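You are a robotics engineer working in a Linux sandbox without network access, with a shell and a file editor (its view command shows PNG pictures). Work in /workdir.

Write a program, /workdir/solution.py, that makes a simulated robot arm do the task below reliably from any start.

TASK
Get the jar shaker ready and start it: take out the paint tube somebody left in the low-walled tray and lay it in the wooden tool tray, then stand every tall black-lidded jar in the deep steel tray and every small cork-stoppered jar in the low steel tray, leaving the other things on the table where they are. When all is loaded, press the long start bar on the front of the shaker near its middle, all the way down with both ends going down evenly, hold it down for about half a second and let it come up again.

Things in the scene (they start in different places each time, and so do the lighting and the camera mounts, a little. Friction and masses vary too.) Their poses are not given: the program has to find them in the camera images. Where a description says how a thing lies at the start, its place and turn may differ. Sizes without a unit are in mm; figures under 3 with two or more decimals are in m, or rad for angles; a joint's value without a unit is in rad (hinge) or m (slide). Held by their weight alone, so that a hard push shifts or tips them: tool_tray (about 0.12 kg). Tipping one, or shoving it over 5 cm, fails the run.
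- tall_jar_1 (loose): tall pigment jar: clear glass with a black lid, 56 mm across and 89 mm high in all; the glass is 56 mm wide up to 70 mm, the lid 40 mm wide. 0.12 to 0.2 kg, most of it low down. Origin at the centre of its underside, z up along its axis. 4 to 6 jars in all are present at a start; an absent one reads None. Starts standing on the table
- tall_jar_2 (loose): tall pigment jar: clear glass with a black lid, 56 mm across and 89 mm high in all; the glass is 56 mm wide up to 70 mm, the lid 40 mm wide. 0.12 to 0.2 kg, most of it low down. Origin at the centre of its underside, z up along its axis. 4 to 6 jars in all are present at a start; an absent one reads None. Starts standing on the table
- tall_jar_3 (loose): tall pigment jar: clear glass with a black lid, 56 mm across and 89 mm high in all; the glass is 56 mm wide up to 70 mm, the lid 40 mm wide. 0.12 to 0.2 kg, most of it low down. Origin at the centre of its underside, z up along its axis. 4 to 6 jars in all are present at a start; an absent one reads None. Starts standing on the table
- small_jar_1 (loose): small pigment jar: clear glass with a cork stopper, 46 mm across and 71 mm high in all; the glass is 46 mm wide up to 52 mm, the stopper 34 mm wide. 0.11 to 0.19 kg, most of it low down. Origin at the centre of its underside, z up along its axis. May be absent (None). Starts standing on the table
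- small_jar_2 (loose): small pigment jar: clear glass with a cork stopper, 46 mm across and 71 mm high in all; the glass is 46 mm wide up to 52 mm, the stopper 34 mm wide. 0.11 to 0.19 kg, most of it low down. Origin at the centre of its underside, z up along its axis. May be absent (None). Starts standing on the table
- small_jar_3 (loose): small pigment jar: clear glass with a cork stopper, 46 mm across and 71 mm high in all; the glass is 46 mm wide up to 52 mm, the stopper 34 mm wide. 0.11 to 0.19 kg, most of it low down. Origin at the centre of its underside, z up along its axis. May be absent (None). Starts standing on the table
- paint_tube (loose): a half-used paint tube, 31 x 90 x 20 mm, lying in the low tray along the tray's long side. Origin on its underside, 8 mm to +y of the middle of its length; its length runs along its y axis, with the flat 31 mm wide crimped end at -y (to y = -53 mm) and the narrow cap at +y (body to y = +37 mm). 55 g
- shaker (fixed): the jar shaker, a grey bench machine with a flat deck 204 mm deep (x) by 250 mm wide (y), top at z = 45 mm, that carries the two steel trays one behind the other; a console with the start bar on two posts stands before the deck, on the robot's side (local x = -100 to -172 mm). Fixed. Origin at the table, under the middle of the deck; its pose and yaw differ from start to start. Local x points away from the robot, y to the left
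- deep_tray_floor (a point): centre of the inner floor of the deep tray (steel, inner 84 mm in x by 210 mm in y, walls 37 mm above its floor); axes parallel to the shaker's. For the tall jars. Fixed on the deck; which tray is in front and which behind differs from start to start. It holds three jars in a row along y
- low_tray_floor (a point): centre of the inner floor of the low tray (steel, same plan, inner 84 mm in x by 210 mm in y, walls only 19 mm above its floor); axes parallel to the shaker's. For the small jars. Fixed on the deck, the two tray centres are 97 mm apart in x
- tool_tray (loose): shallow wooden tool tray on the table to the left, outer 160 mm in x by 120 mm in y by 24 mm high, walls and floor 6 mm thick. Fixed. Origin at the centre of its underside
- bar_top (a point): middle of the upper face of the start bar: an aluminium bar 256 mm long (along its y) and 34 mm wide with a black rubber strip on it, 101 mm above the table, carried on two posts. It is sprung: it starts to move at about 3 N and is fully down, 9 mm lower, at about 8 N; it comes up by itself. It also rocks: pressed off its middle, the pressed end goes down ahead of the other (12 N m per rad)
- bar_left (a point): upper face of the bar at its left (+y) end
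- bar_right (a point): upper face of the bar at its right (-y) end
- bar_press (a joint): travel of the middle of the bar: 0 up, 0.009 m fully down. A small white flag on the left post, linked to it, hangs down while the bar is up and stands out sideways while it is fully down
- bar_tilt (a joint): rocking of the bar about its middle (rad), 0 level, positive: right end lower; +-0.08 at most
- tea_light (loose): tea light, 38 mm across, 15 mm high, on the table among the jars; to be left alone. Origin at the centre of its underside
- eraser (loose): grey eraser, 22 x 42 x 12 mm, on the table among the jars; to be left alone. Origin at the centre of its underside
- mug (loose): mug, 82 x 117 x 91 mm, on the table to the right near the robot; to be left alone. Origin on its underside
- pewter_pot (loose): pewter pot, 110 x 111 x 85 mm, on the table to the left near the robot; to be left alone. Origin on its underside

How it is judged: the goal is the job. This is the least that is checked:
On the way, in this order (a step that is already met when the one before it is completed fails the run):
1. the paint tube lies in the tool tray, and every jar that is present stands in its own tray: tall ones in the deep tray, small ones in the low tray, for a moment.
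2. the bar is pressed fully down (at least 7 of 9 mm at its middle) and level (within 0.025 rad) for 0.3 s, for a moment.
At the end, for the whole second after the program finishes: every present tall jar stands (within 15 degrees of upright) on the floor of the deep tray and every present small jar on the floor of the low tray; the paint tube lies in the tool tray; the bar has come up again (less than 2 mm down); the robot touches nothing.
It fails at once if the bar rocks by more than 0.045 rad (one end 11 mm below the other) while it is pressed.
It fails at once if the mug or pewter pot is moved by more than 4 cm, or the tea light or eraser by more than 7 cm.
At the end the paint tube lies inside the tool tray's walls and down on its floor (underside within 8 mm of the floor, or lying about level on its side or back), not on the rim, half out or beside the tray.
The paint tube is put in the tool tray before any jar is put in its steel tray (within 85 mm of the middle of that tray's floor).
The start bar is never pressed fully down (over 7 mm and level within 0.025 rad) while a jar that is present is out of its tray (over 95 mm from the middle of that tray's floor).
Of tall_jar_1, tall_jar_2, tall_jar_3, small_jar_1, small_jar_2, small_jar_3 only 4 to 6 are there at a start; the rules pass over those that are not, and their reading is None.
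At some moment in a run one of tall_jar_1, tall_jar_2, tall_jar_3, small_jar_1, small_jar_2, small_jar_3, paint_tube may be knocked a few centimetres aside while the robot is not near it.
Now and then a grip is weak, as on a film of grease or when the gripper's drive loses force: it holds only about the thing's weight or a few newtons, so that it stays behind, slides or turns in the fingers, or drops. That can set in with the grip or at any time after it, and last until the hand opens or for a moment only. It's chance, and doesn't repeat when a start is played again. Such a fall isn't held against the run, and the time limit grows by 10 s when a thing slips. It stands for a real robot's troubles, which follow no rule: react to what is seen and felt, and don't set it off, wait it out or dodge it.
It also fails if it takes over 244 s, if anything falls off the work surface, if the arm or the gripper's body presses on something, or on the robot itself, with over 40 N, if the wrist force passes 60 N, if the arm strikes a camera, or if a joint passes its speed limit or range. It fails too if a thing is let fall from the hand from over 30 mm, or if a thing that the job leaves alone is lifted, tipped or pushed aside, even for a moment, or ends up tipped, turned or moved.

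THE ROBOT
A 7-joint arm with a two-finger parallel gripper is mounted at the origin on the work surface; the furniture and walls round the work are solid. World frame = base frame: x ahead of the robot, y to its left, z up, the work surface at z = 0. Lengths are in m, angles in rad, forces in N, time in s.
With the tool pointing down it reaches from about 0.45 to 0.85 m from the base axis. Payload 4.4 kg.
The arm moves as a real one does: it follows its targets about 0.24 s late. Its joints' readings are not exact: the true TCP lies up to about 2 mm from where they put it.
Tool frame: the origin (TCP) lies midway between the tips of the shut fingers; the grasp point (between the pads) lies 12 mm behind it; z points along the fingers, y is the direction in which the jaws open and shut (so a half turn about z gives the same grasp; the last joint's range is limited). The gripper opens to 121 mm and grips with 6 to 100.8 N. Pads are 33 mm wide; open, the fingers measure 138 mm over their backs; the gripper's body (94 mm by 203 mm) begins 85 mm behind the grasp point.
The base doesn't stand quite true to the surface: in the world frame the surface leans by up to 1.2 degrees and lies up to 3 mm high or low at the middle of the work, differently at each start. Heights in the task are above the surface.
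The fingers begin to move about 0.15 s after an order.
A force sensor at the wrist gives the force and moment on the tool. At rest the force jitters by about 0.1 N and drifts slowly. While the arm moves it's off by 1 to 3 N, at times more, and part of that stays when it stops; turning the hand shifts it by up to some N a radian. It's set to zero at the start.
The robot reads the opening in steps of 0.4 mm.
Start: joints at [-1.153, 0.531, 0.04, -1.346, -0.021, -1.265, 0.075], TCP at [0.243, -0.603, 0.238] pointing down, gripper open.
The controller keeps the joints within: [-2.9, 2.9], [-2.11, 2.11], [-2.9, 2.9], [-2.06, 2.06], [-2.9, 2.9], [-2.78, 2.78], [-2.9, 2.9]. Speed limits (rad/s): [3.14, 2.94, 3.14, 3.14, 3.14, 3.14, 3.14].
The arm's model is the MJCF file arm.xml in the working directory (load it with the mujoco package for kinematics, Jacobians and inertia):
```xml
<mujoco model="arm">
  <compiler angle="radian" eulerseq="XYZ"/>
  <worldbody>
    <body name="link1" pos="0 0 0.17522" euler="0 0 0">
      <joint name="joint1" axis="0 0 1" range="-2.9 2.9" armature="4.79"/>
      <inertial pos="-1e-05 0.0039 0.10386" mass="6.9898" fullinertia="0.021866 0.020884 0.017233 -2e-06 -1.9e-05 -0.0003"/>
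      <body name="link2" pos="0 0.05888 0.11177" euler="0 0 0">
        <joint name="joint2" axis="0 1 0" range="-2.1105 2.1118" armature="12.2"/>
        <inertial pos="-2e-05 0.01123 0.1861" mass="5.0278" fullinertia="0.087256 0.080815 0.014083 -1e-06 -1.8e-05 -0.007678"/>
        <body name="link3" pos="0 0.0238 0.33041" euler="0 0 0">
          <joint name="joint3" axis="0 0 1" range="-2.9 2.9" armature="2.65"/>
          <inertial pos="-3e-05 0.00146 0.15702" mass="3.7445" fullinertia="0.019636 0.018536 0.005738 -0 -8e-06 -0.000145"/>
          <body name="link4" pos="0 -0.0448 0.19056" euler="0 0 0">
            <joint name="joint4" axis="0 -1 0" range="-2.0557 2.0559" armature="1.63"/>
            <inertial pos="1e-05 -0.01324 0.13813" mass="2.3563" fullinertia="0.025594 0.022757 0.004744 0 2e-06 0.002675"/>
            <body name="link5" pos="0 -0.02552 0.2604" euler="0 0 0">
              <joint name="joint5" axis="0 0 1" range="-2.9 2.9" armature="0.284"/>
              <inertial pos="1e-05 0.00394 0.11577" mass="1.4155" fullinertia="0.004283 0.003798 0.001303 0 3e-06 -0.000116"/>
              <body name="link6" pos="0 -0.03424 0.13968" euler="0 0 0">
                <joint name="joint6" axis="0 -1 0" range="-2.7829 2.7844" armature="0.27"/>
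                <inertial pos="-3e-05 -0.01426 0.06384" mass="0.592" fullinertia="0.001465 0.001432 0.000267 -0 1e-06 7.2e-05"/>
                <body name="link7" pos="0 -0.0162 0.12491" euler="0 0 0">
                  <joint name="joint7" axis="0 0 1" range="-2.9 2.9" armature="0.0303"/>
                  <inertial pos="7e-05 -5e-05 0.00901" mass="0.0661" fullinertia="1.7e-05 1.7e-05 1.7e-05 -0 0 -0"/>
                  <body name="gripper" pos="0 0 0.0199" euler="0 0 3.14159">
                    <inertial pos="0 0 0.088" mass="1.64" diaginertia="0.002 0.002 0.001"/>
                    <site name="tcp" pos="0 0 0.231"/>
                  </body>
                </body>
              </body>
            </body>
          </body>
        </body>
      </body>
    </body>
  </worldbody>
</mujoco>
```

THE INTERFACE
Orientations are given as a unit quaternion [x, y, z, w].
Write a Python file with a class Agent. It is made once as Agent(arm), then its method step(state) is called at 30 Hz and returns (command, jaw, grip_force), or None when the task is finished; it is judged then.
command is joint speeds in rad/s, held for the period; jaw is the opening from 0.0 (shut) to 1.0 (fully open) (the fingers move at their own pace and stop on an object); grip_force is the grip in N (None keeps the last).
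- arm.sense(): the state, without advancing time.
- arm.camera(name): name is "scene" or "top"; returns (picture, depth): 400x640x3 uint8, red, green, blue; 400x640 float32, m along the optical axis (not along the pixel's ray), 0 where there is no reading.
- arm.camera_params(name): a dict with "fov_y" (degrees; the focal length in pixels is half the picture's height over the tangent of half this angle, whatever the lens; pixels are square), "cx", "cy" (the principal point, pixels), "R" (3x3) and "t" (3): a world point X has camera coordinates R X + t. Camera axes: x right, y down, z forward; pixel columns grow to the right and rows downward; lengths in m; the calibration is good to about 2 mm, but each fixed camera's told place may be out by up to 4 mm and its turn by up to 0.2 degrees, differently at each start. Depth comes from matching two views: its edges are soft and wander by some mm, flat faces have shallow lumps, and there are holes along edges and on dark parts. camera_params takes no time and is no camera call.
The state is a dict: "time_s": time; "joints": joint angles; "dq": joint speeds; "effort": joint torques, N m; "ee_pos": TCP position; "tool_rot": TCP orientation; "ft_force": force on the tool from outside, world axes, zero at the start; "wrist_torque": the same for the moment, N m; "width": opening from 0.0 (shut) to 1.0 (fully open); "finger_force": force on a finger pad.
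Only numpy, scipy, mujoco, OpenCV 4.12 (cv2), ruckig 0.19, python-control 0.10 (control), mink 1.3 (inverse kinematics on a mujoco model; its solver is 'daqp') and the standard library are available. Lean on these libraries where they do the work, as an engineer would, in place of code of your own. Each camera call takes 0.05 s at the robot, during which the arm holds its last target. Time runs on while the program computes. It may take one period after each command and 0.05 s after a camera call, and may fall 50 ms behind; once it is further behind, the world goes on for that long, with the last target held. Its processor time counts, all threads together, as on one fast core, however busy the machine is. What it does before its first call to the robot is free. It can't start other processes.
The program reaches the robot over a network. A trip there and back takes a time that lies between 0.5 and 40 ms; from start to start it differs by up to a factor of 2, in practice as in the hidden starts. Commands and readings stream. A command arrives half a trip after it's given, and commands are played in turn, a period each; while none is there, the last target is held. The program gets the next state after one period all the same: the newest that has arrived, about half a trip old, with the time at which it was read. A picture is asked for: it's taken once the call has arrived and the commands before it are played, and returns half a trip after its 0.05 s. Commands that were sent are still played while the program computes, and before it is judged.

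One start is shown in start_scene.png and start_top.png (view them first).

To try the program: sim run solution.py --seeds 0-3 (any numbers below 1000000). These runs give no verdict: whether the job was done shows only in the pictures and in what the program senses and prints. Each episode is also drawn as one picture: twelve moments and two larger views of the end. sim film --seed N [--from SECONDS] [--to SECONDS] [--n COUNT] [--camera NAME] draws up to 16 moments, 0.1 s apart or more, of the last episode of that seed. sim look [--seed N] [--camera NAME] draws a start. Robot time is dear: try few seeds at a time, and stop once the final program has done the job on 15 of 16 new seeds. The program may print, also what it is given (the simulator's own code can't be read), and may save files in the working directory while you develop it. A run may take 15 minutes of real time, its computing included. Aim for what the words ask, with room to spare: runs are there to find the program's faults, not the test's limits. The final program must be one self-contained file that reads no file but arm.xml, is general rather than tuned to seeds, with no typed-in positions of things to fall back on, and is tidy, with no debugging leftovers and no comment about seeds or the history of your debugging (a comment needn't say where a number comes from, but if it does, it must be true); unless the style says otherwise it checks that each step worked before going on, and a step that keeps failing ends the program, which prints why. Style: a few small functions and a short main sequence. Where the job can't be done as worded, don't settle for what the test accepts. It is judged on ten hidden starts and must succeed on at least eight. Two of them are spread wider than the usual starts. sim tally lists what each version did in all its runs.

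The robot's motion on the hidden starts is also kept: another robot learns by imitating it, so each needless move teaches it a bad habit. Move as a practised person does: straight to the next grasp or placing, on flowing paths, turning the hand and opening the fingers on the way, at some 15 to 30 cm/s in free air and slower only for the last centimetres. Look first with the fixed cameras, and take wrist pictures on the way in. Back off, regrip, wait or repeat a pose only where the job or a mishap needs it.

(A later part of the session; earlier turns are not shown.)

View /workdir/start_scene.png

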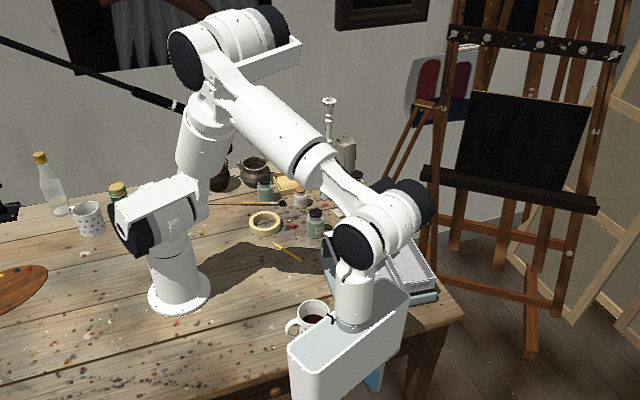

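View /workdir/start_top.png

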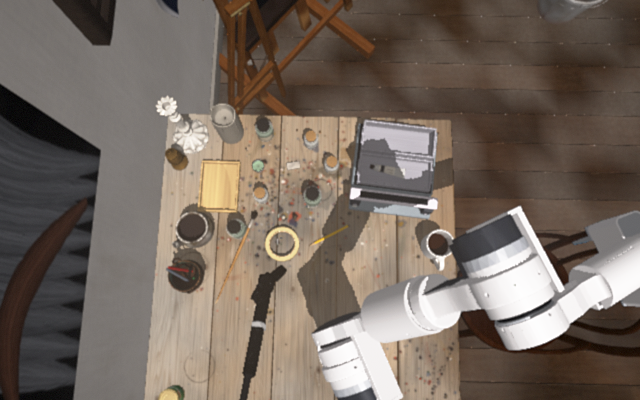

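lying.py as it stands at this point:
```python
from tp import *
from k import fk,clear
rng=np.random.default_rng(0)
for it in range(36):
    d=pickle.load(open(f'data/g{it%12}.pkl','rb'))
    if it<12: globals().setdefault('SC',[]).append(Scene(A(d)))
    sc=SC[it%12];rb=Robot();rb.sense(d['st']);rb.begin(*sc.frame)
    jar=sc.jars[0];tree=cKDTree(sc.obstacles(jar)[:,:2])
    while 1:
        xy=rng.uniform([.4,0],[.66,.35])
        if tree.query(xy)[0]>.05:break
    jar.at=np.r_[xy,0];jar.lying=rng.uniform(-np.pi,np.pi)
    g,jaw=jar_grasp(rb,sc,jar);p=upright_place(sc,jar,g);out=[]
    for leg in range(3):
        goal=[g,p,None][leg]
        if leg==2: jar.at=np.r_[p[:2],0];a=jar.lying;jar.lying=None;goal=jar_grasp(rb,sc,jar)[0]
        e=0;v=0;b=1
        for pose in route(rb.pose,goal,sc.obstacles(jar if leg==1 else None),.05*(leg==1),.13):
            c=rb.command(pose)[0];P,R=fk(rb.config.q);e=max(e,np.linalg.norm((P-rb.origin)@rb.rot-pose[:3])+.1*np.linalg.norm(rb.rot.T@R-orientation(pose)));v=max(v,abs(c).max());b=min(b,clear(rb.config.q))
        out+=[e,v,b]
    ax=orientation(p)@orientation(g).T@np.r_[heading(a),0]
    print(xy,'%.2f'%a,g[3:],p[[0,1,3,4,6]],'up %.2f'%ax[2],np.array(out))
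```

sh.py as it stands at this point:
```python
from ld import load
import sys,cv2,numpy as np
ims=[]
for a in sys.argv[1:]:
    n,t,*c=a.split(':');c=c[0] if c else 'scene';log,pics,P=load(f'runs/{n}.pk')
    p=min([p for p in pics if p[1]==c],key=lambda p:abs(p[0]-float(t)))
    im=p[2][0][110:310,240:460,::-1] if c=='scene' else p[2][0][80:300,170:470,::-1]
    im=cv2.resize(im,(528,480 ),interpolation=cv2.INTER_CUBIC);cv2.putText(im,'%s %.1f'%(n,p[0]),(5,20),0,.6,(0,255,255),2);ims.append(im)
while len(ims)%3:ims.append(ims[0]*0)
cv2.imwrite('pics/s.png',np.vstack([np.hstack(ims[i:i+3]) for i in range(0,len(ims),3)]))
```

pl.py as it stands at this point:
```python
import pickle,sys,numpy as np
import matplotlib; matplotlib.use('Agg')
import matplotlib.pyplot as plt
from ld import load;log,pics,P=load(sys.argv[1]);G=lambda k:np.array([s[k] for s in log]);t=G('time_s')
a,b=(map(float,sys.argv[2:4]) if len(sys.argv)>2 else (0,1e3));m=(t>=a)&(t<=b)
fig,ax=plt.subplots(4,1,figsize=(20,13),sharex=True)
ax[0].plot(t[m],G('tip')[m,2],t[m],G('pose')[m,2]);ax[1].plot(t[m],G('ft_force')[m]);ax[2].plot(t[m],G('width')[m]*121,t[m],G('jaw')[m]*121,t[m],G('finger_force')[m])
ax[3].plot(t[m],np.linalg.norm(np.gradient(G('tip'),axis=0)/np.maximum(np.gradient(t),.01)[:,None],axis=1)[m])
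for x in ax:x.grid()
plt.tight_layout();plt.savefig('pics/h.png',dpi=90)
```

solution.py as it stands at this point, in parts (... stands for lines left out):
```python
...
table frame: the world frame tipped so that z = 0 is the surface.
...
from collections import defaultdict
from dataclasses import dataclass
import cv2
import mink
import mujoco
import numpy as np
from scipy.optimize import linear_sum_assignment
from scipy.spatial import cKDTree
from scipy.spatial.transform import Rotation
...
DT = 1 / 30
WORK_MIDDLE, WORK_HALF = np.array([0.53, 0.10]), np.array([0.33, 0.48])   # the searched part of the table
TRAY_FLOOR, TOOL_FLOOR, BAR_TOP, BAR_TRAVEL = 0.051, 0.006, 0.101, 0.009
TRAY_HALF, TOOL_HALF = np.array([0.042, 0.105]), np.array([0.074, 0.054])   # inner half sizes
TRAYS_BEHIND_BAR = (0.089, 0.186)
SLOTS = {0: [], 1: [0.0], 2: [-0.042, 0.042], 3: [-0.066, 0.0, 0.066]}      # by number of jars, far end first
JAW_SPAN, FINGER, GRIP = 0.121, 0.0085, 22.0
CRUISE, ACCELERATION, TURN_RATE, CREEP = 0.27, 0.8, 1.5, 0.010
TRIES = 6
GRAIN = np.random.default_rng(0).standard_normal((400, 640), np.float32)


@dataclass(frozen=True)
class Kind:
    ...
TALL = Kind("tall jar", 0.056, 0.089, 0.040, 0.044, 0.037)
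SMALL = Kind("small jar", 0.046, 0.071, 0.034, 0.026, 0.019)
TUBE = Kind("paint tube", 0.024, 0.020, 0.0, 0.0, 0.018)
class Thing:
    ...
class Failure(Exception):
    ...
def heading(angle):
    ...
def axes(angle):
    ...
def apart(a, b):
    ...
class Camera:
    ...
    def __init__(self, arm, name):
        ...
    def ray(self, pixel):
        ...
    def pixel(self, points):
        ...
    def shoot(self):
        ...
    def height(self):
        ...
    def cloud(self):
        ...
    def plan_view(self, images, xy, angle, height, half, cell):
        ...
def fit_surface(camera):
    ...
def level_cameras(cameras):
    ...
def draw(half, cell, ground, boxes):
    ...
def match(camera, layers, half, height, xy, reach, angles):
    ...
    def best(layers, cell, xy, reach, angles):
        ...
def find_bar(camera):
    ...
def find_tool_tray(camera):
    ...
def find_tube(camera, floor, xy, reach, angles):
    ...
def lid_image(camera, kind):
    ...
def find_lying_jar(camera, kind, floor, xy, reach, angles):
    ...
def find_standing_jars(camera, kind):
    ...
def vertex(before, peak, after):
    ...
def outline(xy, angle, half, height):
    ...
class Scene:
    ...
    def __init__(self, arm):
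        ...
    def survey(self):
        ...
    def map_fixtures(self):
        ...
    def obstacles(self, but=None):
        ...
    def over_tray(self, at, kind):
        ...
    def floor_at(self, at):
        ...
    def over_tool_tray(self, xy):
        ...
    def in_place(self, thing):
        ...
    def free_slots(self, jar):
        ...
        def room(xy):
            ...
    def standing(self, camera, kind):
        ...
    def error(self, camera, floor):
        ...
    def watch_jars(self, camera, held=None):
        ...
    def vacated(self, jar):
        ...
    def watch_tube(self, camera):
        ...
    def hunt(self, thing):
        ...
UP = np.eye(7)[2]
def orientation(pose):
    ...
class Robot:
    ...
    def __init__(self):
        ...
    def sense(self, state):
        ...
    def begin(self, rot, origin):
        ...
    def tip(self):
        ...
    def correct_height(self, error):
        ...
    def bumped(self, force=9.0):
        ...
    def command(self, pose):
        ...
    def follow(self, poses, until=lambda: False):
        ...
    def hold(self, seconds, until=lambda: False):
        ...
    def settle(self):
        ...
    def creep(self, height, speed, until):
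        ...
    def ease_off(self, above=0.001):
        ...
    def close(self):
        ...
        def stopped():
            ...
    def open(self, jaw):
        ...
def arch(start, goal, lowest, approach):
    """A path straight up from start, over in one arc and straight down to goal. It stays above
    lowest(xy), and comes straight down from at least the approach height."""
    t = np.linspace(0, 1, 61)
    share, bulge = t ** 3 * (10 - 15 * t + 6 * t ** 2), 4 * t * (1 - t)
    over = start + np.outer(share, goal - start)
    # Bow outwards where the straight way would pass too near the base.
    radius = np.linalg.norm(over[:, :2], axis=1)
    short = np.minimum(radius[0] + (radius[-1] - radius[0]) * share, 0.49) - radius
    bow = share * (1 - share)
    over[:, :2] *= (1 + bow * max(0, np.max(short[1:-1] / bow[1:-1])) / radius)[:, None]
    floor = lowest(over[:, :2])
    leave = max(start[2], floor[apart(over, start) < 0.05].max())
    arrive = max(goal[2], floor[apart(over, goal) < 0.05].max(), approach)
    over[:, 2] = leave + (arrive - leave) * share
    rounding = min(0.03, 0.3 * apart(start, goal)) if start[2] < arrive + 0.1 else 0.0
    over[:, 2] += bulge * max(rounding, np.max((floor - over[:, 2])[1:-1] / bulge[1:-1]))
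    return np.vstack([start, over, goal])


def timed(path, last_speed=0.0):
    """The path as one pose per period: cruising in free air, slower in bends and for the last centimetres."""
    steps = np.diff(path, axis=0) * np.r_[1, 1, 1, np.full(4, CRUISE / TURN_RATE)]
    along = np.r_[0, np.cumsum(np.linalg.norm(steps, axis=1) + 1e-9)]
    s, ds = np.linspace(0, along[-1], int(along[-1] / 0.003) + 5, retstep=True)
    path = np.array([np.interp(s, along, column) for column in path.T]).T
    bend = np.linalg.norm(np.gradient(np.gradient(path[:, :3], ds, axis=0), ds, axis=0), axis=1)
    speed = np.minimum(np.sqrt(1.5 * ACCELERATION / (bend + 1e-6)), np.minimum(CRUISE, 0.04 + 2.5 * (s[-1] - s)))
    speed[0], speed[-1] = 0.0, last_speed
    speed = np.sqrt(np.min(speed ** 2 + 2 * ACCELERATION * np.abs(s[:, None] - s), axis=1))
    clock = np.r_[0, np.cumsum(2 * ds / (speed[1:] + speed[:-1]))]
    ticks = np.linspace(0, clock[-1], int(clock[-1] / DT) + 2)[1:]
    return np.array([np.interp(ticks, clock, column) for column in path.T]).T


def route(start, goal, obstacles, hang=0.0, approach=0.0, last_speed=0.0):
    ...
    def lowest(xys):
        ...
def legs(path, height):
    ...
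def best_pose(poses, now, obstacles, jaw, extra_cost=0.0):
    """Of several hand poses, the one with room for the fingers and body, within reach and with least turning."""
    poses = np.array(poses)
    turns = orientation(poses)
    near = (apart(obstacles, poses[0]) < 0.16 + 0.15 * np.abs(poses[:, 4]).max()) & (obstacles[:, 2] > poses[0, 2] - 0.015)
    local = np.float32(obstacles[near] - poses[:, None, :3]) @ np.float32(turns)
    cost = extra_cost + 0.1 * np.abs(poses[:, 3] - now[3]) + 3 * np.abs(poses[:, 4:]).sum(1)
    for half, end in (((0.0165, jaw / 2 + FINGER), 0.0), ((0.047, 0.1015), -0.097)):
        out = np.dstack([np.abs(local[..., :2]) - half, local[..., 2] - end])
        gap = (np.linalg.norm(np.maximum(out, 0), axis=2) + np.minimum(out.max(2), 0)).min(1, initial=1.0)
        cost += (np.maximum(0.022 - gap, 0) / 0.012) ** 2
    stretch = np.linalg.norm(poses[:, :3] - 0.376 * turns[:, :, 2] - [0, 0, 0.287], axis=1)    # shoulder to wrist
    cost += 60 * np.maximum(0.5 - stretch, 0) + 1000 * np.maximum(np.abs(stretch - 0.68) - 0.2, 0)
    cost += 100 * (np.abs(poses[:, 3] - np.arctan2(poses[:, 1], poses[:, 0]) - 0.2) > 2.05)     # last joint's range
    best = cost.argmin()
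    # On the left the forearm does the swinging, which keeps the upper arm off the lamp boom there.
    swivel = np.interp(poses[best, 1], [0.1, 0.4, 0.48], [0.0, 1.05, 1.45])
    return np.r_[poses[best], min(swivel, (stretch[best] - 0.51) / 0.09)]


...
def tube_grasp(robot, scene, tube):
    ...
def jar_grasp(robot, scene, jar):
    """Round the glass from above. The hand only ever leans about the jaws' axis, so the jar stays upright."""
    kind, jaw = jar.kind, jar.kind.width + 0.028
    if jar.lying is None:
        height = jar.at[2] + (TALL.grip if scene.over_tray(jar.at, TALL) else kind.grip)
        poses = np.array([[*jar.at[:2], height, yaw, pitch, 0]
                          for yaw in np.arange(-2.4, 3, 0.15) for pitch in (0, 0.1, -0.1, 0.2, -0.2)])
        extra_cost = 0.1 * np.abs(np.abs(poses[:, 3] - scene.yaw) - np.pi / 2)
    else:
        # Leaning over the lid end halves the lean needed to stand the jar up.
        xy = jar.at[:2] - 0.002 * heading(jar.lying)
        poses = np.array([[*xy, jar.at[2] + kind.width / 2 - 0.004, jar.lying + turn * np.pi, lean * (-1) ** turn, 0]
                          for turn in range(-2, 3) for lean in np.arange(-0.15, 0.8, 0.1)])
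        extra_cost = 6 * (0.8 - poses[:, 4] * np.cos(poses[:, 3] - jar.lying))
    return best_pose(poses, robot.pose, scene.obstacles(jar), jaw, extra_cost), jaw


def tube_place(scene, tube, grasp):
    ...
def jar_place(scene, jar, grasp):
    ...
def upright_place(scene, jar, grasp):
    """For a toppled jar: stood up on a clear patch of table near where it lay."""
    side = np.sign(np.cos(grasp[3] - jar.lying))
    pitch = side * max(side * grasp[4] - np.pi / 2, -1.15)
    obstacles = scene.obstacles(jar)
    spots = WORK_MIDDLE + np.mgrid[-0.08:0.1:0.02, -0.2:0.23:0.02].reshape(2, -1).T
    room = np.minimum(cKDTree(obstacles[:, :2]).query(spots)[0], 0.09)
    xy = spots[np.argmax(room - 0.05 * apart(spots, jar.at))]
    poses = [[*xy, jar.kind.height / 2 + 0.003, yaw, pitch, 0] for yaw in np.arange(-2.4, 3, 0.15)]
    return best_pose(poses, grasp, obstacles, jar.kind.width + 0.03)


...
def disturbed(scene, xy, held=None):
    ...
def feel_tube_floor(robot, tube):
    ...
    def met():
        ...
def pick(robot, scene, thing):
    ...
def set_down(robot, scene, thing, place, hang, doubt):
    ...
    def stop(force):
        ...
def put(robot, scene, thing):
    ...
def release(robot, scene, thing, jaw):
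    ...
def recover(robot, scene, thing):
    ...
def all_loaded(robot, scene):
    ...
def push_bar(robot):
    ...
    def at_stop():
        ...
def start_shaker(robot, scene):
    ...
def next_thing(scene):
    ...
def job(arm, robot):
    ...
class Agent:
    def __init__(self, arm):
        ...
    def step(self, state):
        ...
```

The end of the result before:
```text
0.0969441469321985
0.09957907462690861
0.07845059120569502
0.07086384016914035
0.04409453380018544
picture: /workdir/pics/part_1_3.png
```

```bash
cd /workdir; python - <<'E'
s=open('solution.py').read()
def rep(a,b):
    global s
    assert s.count(a)==1,a
    s=s.replace(a,b)
def cut(a,b,new):
    global s
    i=s.index(a);j=s.index(b,i);s=s[:i]+new+s[j:]
rep("""    # Bow outwards""","""    if abs(goal[4] - start[4]) > 0.45:      # the arm can only turn a hand that does not lean much
        over[:, 4] = np.interp(share, [0, 0.25, 0.75, 1], [start[4], 0, 0, goal[4]])
    # Bow outwards""")
rep("np.r_[1, 1, 1, np.full(4, CRUISE / TURN_RATE)]","[1, 1, 1, CRUISE / TURN_RATE, HAND, HAND, CRUISE / TURN_RATE]")
rep("CRUISE, ACC","HAND, SHOULDER = 0.376, np.array([0, 0, 0.287])     # wrist to fingertips; where the upper arm starts\nCRUISE, ACC")
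cut("    stretch = np.linalg","\n\n# ------",'''    wrist = poses[:, :3] - HAND * turns[:, :, 2] - SHOULDER
    stretch, turned = np.linalg.norm(wrist, axis=1), poses[:, 3] - np.arctan2(wrist[:, 1], wrist[:, 0])
    # On the left the forearm does the swinging, which keeps the upper arm off the lamp boom there.
    swivel = np.minimum(np.interp(wrist[:, 1], [0.1, 0.4, 0.48], [0.0, 1.05, 1.45]), (stretch - 0.51) / 0.09)
    cost += 60 * np.maximum(0.5 - stretch, 0) + 1000 * np.maximum(np.abs(stretch - 0.68) - 0.2, 0)
    cost += 100 * (np.abs(turned - 0.5 * swivel) > 2.45)    # the last joint's range
    return np.c_[poses, swivel][cost.argmin()]
''')
cut("    obstacles = scene.obstacles(jar)\n    spots","\n\n# ------",'''    obstacles = scene.obstacles(jar)
    spots = WORK_MIDDLE + np.mgrid[-0.07:0.0:0.02, -0.1:0.15:0.02].reshape(2, -1).T
    spots = spots[np.argsort(-cKDTree(obstacles[:, :2]).query(spots)[0])[:10]]
    poses = np.array([[*xy, jar.kind.height / 2 + 0.003, yaw, pitch, 0] for xy in spots for yaw in np.arange(-2.7, 2.8, 0.15)])
    wrist = poses[:, :2] + HAND * np.sin(pitch) * heading(poses[:, 3]).T
    awkward = np.maximum(0.7 - wrist[:, 0], 0) + np.maximum(wrist[:, 1] - 0.3, 0)     # the arm is free with the wrist well ahead
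    return best_pose(poses, grasp, obstacles, jar.kind.width + 0.03, 60 * awkward)
''')
rep("stood up on a clear patch of table near where it lay","stood up on a clear patch of table, with the hand leaning away from the base")
rep("np.arange(-0.15, 0.8, 0.1)","np.arange(-0.15, 0.5, 0.1)");rep("6 * (0.8 - ","6 * (0.5 - ")
open('solution.py','w').write(s)
E
python lying.py
```

```text
[0.566 0.094] -2.88 [ 0.257 -0.15   0.     0.   ] [ 0.46  0.24 -0.6   1.15  0.  ] up 0.96 [0.    0.549 0.106 0.    1.339 0.064 0.    1.634 0.068]
[0.643 0.286] -3.12 [ 0.017 -0.45   0.     0.595] [ 0.46   0.12  -0.     1.121  0.07 ] up 1.00 [0.    1.453 0.094 0.    1.308 0.055 0.    1.52  0.046]
[0.59  0.061] 2.28 [-0.86 -0.45  0.    0.15] [ 0.46   0.08  -0.     1.121  0.   ] up 1.00 [0.    1.285 0.053 0.    1.806 0.053 0.    1.437 0.062]
[0.541 0.105] -0.49 [-0.486  0.05   0.     0.   ] [ 0.52  0.1   2.1  -1.15  0.  ] up 0.93 [0.    0.534 0.101 0.    1.599 0.102 0.    1.495 0.105]
[0.574 0.227] 0.72 [0.725 0.35  0.    0.737] [ 0.52  0.2   2.4  -1.15  0.  ] up 1.00 [0.    0.433 0.077 0.    1.617 0.077 0.    1.622 0.088]
[0.488 0.137] 2.45 [-0.689  0.15   0.     0.   ] [ 0.48  0.16 -0.75  1.15  0.  ] up 0.84 [0.    0.502 0.102 0.    0.73  0.098 0.    1.589 0.1  ]
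[0.605 0.084] 2.37 [-0.776 -0.25   0.     0.166] [0.52 0.04 0.15 1.15 0.  ] up 0.99 [0.    0.62  0.104 0.    1.603 0.067 0.    0.946 0.06 ]
[0.427 0.22 ] 2.68 [-0.458  0.05   0.    -0.043] [ 0.5   0.2  -0.9   1.15  0.  ] up 0.89 [0.    0.538 0.084 0.    1.119 0.084 0.    1.609 0.102]
[0.432 0.101] 0.54 [0.541 0.25  0.    0.167] [ 0.48  0.24  2.1  -1.15  0.  ] up 0.99 [0.    0.514 0.104 0.    1.244 0.103 0.    1.422 0.102]
[0.654 0.271] -1.20 [-1.201  0.45   0.     0.073] [ 0.46   0.24   2.4   -1.121  0.   ] up 1.00 [0.    0.455 0.054 0.    1.442 0.054 0.    1.641 0.076]
[0.586 0.058] -0.66 [-0.656  0.25   0.     0.   ] [ 0.52  0.22  2.25 -1.15  0.  ] up 0.99 [0.    0.483 0.086 0.    1.346 0.086 0.    1.621 0.096]
[0.55  0.068] 0.16 [0.164 0.45  0.    0.   ] [ 0.46   0.24   2.4   -1.121  0.   ] up 1.00 [0.    0.508 0.052 0.    1.259 0.052 0.    1.565 0.079]
[0.575 0.068] 0.49 [0.488 0.35  0.    0.097] [ 0.46  0.24  2.4  -1.15  0.  ] up 1.00 [0.    0.503 0.061 0.    1.273 0.061 0.    1.648 0.078]
[0.55  0.069] 1.94 [-1.206 -0.45   0.     0.388] [ 0.46   0.12  -0.     1.121  0.07 ] up 1.00 [0.    1.772 0.094 0.    1.469 0.062 0.    1.52  0.046]
[0.608 0.168] 1.97 [-1.172 -0.15   0.     0.414] [ 0.46  0.08 -0.    1.15  0.  ] up 0.96 [0.    0.708 0.096 0.    1.589 0.066 0.    1.427 0.063]
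[0.638 0.023] 2.10 [-1.037 -0.25   0.     0.004] [ 0.52  0.08 -0.45  1.15  0.  ] up 0.99 [0.    0.623 0.086 0.    1.198 0.087 0.    1.498 0.099]
[0.658 0.273] -0.09 [-0.091  0.45   0.     0.556] [ 0.52   0.2    2.4   -1.121  0.   ] up 1.00 [0.    1.279 0.064 0.    1.533 0.048 0.    1.632 0.087]
[0.423 0.248] 1.82 [-1.325 -0.45   0.     0.582] [ 0.48   0.16  -0.75   1.121  0.   ] up 1.00 [0.    0.795 0.072 0.    1.502 0.073 0.    1.595 0.1  ]
[0.608 0.113] 1.86 [-1.278 -0.15   0.     0.226] [0.52 0.04 0.15 1.15 0.  ] up 0.96 [0.    0.711 0.092 0.    1.71  0.07  0.    0.946 0.06 ]
[0.514 0.206] -2.34 [ 0.8   -0.15   0.     0.072] [ 0.5   0.2  -0.9   1.15  0.  ] up 0.96 [0.    0.531 0.098 0.    1.466 0.091 0.    1.609 0.102]
[0.586 0.315] -0.99 [-0.994  0.45   0.     0.28 ] [ 0.48   0.22   2.25  -1.121  0.   ] up 1.00 [0.    0.423 0.065 0.    1.498 0.065 0.    1.547 0.095]
[0.595 0.225] 1.42 [1.418 0.25  0.    0.753] [ 0.46  0.24  2.4  -1.15  0.  ] up 0.99 [0.    0.417 0.083 0.    1.336 0.082 0.    1.646 0.076]
[0.595 0.03 ] -0.47 [-0.466  0.25   0.     0.   ] [ 0.52  0.22  2.25 -1.15  0.  ] up 0.99 [0.    0.482 0.088 0.    1.283 0.088 0.    1.621 0.096]
[0.644 0.033] -3.11 [ 0.031 -0.25   0.     0.   ] [0.52 0.08 0.15 1.15 0.11] up 0.99 [0.    0.56  0.103 0.    1.046 0.06  0.    0.977 0.058]
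[0.469 0.291] -2.05 [ 1.088 -0.15   0.     0.081] [ 0.46  0.24 -0.6   1.15  0.  ] up 0.96 [0.    0.53  0.086 0.    1.454 0.061 0.    1.634 0.068]
[0.558 0.067] -2.40 [-2.402  0.25   0.    -0.102] [ 0.52  0.24  2.4  -1.15  0.  ] up 0.99 [0.    0.83  0.112 0.    1.494 0.088 0.    1.632 0.08 ]
[0.532 0.285] -1.78 [-1.778  0.45   0.     0.096] [ 0.46   0.12   2.1   -1.121  0.   ] up 1.00 [0.    0.515 0.103 0.    1.851 0.104 0.    1.668 0.083]
[0.504 0.103] -1.40 [-1.4   0.45  0.    0.  ] [ 0.52   0.1    2.1   -1.121  0.   ] up 1.00 [0.    0.604 0.116 0.    1.707 0.115 0.    1.487 0.105]
[0.562 0.207] -1.00 [-1.003  0.45   0.     0.   ] [ 0.52   0.2    2.4   -1.121  0.   ] up 1.00 [0.    0.55  0.066 0.    1.506 0.067 0.    1.632 0.087]
[0.42  0.187] -2.10 [-2.1   -0.05   0.    -0.225] [ 0.48  0.16  2.25 -1.15  0.  ] up 0.89 [0.    0.772 0.07  0.    1.823 0.07  0.    1.599 0.107]
[0.553 0.046] -2.62 [ 0.526 -0.15   0.     0.   ] [0.52 0.04 0.15 1.15 0.  ] up 0.96 [0.    0.532 0.117 0.    1.103 0.057 0.    0.946 0.06 ]
[0.511 0.218] -0.77 [-0.77   0.25   0.     0.192] [ 0.5   0.2   2.25 -1.15  0.  ] up 0.99 [0.    0.457 0.097 0.    1.564 0.097 0.    1.609 0.102]
[0.43  0.087] 1.92 [-1.217  0.15   0.    -0.504] [ 0.46  0.1  -0.75  1.15  0.  ] up 0.84 [0.    0.646 0.073 0.    1.056 0.073 0.    1.829 0.1  ]
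[0.631 0.026] -3.08 [ 0.059 -0.35   0.     0.   ] [0.52  0.04  0.45  1.15  0.312] up 1.00 [0.    0.588 0.11  0.    1.142 0.07  0.    1.385 0.068]
[0.652 0.025] 1.77 [-1.374 -0.35   0.     0.173] [0.48  0.02  0.3   1.15  0.075] up 1.00 [0.    0.861 0.076 0.    1.494 0.07  0.    1.593 0.052]
[0.524 0.045] -0.84 [-0.841  0.35   0.     0.   ] [ 0.46  0.24  2.4  -1.15  0.  ] up 1.00 [0.    0.452 0.104 0.    1.457 0.082 0.    1.571 0.08 ]
```

```bash
cd /workdir; python - <<'E'
s=open('solution.py').read()
def rep(a,b):
    global s
    assert s.count(a)==1,a
    s=s.replace(a,b)
rep("""    swivel = np.minimum(np.interp(wrist[:, 1], [0.1""","""    leftward = wrist[:, 1] + 1.5 * np.maximum(0.09 - wrist[:, 2], 0)    # a low wrist brings the upper arm nearer to it
    swivel = np.minimum(np.interp(leftward, [0.1""")
rep("""    near = (apart(obstacles, poses[0]) < 0.16 + 0.15 * np.abs(poses[:, 4]).max()) & (""","""    reach = 0.16 + 0.15 * np.abs(poses[:, 4]).max() + apart(poses, poses[0]).max()
    near = (apart(obstacles, poses[0]) < reach) & (""")
open('solution.py','w').write(s)
E
python lying.py | awk -F'up' '{print $2}' | tr -d '[]' | awk '{e=$2+$5+$8; b=$4; if($7<b)b=$7; if($10<b)b=$10; printf "%s/%s ", e,b}'
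cat > inject.py <<'E'


# mishap injection: EVENTS maps the n-th carry to what happens in it
_set_down=set_down; _n=[0]
def set_down(robot, scene, thing, place, hang, doubt):
    ev=EVENTS.get(_n[0]); _n[0]+=1
    if ev and ev[0]=='topple':
        print('INJECT topple')
        p=robot.pose.copy(); p[2]+=0.012; p[4]=ev[1]
        yield from robot.follow(timed(np.array([robot.pose,robot.pose+UP*.02,p+UP*.008,p]))); yield from robot.settle(); yield from robot.hold(.3)
        yield from robot.open(.075); yield from robot.hold(.5)
        q=p+UP*.11; q[4]=0
        yield from robot.follow(timed(np.array([p,p+UP*.08,q])))
        return 'slipped'
    g=_set_down(robot, scene, thing, place, hang, doubt); start=robot.pose.copy(); left=None; k=0
    while True:
        try: c=next(g)
        except StopIteration as e: return e.value
        k+=1
        if ev and left is None and (k>=ev[1] if ev[0]=='tick' else apart(robot.pose,place)<ev[1]): left=ev[2]; w=robot.width+.004; print('INJECT',ev,robot.tip)
        if left: left-=1; c=(c[0],w/JAW_SPAN,c[2])
        yield c
E
mkinj(){ (cat solution.py harness.py; echo "EVENTS=$2"; cat inject.py) > $1; }
mkinj i1.py "{0:('tick',1,12),2:('tick',1,14),4:('dist',.2,6)}"
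mkinj i2.py "{0:('dist',.25,6),2:('topple',.5),3:('dist',.06,6)}"
sim run i1.py --seeds 9 | sed 's/array//g' | grep -v "moved \[\]\|tube top"; sim run i2.py --seeds 11 | sed 's/array//g'| grep -v "moved \[\]\|tube top"
```

```text
0/0.103 0.002/0.094 0.003/0.053 0/0.101 0/0.077 0/0.102 0/0.104 0/0.084 0/0.104 0/0.063 0/0.086 0/0.059 0/0.061 0.002/0.094 0.004/0.096 0/0.086 0/0.057 0/0.072 0/0.092 0/0.098 0/0.073 0/0.083 0/0.088 0/0.103 0/0.086 0/0.112 0/0.083 0/0.105 0/0.066 0/0.07 0/0.115 0/0.097 0/0.073 0/0.11 0/0.076 0/0.101 seed 9: ran (89.08 s, 2.1 s of it while the program computed)
  peaks (forces smoothed over 0.04 s; joint_speed as a share of its limit): {'wrist_N': 19.14, 'joint_speed': 0.4}
  printed:
    LOG runs/ff4b4e.pk
    0.0 pick paint tube [ 0.532 -0.197  0.051] 1.7907963267948959 [ 0.533 -0.194  0.073 -1.351  0.     0.     0.   ]
    5.1 floor -0.0011858422146720296
    5.6 width 0.024461740422721267 False
    5.6 INJECT ('tick', 1, 12) [ 0.532 -0.194  0.051]
    6.3 put True [ 0.114 -0.681  0.109] 0.011860237780713342 [ 0.42   0.488  0.008 -0.04   0.     0.     1.45 ]
    6.3 The paint tube slipped.
    6.7 tube scene 0.7623958 [-0.    0.01] 0.06000000000000005
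    6.7 pick paint tube [ 0.532 -0.187  0.051] 1.850796326794896 [ 0.532 -0.184  0.073 -1.291  0.     0.     0.   ]
    9.2 floor 1.980316793873116e-05
    9.7 width 0.023720475561426684 False
    14.9 put True [ 0.  0. -0.] 0.023720475561426684 [ 0.42   0.488  0.008 -0.04   0.     0.     1.45 ]
    15.2 pick tall jar [0.491 0.158 0.   ] None [ 0.491  0.158  0.044 -1.35   0.     0.     0.203]
    19.2 width 0.053741702443857335 False
    19.2 INJECT ('tick', 1, 14) [0.492 0.158 0.044]
    19.9 put True [-0.136  0.367  0.016] 0.04632905383091149 [ 0.635 -0.225  0.095 -1.491  0.     0.     0.   ]
    19.9 The tall jar slipped.
    20.9 pick tall jar [0.498 0.159 0.   ] None [ 0.498  0.159  0.044 -1.5    0.     0.     0.205]
    23.2 width 0.053741702443857335 False
    26.8 put True [ 0.    -0.    -0.001] 0.053741702443857335 [ 0.635 -0.225  0.095 -1.491  0.     0.     0.   ]
    27.1 pick tall jar [0.487 0.306 0.   ] None [ 0.487  0.306  0.044 -1.5    0.     0.     0.721]
    31.6 width 0.05448296730515191 False
    33.2 INJECT ('dist', 0.2, 6) [0.554 0.094 0.181]
    33.7 put True [-0.04   0.139  0.114] 0.04707031869220607 [ 0.63  -0.159  0.095 -1.491  0.     0.     0.   ]
    33.7 The tall jar slipped.
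    37.8 [([0.487, 0.306]), ([0.649, 0.036]), ([ 0.645, -0.024]), ([0.374, 0.535])] [(np.float32(0.44123295), ([0.433, 0.322]), np.float64(2.1184073464102116)), (np.float32(0.7102426), ([0.658, 0.023]), np.float64(1.3184073464102108)), (np.float32(0.5952875), ([0.648, 0.01 ]), np.float64(2.838407346410212)), (np.float32(0.47309744), ([0.368, 0.526]), np.float64(-3.181592653589793))]
    37.8 hunt 0.7102426 [0.658 0.023] 1.3184073464102108
    37.8 pick tall jar [0.658 0.023 0.   ] 1.3184073464102108 [ 0.658  0.021  0.024 -1.823 -0.45   0.     0.354]
    43.9 width 0.058930556472919414 False
    49.8 put True [ 0.    -0.     0.007] 0.05855992404227213 [ 0.5    0.2    0.048 -0.9    1.121  0.     0.293]
    50.1 pick tall jar [0.5 0.2 0. ] None [ 0.5    0.2    0.044 -1.35   0.     0.     0.35 ]
    54.5 width 0.05485359973579921 False
    58.4 put True [ 0.    -0.    -0.001] 0.05485359973579921 [ 0.63  -0.159  0.095 -1.491  0.     0.     0.   ]
    58.7 pick small jar [0.586 0.33  0.   ] None [ 0.586  0.33   0.026  0.45  -0.2    0.     0.693]
    63.6 width 0.04447589167767503 False
    68.4 put True [ 0.001 -0.     0.   ] 0.04447589167767503 [ 0.533 -0.167  0.077 -1.491 -0.2    0.     0.   ]
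    68.7 pick tall jar [0.355 0.405 0.   ] None [0.355 0.405 0.044 0.3   0.    0.    0.499]
    72.0 moved [(([ 0.533, -0.167,  0.051]), ([ 0.534, -0.153,  0.051]))]
    73.6 width 0.054112334874504626 False
    78.4 put True [ 0.    -0.    -0.001] 0.054112334874504626 [ 0.624 -0.093  0.095  1.651  0.     0.     0.   ]
    82.4 press 0.10249105036991521 [ 0.445 -0.174  0.093] 13.97281941831138 [ 0.444 -0.174  0.106  1.651  0.     0.     0.   ]
    82.7 held [ 0.445 -0.174  0.093] 16.644992030280815
    84.1 FINISHED
    87.7 AUDIT tall jar 3 [([5.0, -69.0], 0.051), ([6.0, 58.0], 0.051), ([5.0, -4.0], 0.051)]
    87.7 AUDIT small jar 1 [([8.0, 9.0], 0.051)]
    87.7 AUDIT tube 0.6434525 [-0.038  0.028] 2.85 side err [-0.005  0.007  0.   ] [0.001 0.002 0.   ]
seed 9 drawn, picture: /workdir/pics/film_24_9.png
1 run
seed 11: ran (36.84 s, 0.8 s of it while the program computed)
  peaks (forces smoothed over 0.04 s; joint_speed as a share of its limit): {'wrist_N': 50.2, 'joint_speed': 0.34}
  printed:
    LOG runs/ca096f.pk
    0.0 pick paint tube [ 0.506 -0.134  0.051] 1.5507963267948959 [ 0.504 -0.131  0.073 -1.591  0.     0.     0.   ]
    5.4 floor -0.003158762556088192
    5.9 width 0.024461740422721267 False
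    7.8 INJECT ('dist', 0.25, 6) [0.478 0.118 0.16 ]
    8.3 put True [ 0.048 -0.189  0.137] 0.011860237780713342 [0.408 0.421 0.008 0.05  0.    0.12  0.605]
    8.3 The paint tube slipped.
    8.8 tube scene 0.41474074 [-0.03   0.062] -0.11999999999999988
    13.5 [([ 0.506, -0.134]), ([0.37 , 0.272]), ([0.423, 0.244]), ([ 0.483, -0.153])] [(np.float32(0.36896288), ([ 0.567, -0.117]), np.float64(-2.081592653589792)), (np.float32(0.66611016), ([0.378, 0.267]), np.float64(-0.4115926535897907)), (np.float32(0.56960726), ([0.378, 0.267]), np.float64(-0.4215926535897907)), (np.float32(0.37697232), ([ 0.46 , -0.123]), np.float64(1.6184073464102116))]
    13.5 hunt 0.66611016 [0.378 0.267] -0.4115926535897907
    13.5 pick paint tube [0.378 0.267 0.   ] -0.4115926535897907 [ 0.381  0.266  0.022 -0.412  0.     0.    -0.357]
    19.5 floor 0.012573691086376773
    19.6 width 0.045958421400264196 True
    20.6 tube scene 0.6567838 [-0.004 -0.008] 0.06
    20.6 pick paint tube [0.375 0.259 0.   ] -0.3515926535897907 [ 0.378  0.258  0.022 -0.352  0.    -0.2    0.223]
    22.4 floor 0.018842013676145592
    22.4 width 0.045958421400264196 True
    23.4 tube scene 0.7082949 [0. 0.] 0.03999999999999998
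    23.4 pick paint tube [0.375 0.259 0.   ] -0.3115926535897907 [ 0.378  0.258  0.022 -0.312  0.    -0.2    0.207]
    24.7 floor 0.01881288790986075
    24.7 width 0.045958421400264196 True
    25.8 tube scene 0.6515088 [0. 0.] -0.06
    25.8 pick paint tube [0.375 0.259 0.   ] -0.3715926535897907 [ 0.378  0.258  0.022 -0.372  0.    -0.2    0.231]
    27.0 floor 0.018843566745022716
    27.1 width 0.045958421400264196 True
    28.1 tube scene 0.67962366 [0. 0.] 0.06
    28.1 pick paint tube [0.375 0.259 0.   ] -0.3115926535897907 [ 0.378  0.258  0.022 -0.312  0.    -0.2    0.207]
    29.4 floor 0.018818429991849742
    29.4 width 0.045958421400264196 True
    30.4 tube scene 0.65684944 [-0. -0.] -0.06
    30.4 STOPPED the paint tube is not in place after 6 tries
    30.4 FINISHED
    35.5 AUDIT tall jar 2 [([-175.0, 399.0], 0.0), ([-68.0, 440.0], 0.0)]
    35.5 AUDIT small jar 2 [([-102.0, 220.0], 0.0), ([-4.0, 339.0], 0.0)]
    35.5 AUDIT tube 0.49891496 [-0.042  0.019] -3.03 side err [0. 0. 0.] [0. 0. 0.]
seed 11 drawn, picture: /workdir/pics/film_25_11.png
1 run
```

```bash
cd /workdir; python sh.py ca096f:13.5:top ca096f:20.6 ca096f:30.4 ff4b4e:37.8:top ff4b4e:52.8 ff4b4e:88:top; python pl.py runs/ca096f.pk 17 26
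```

View /workdir/pics/s.png

View /workdir/pics/h.png

View /workdir/pics/film_24_9.png

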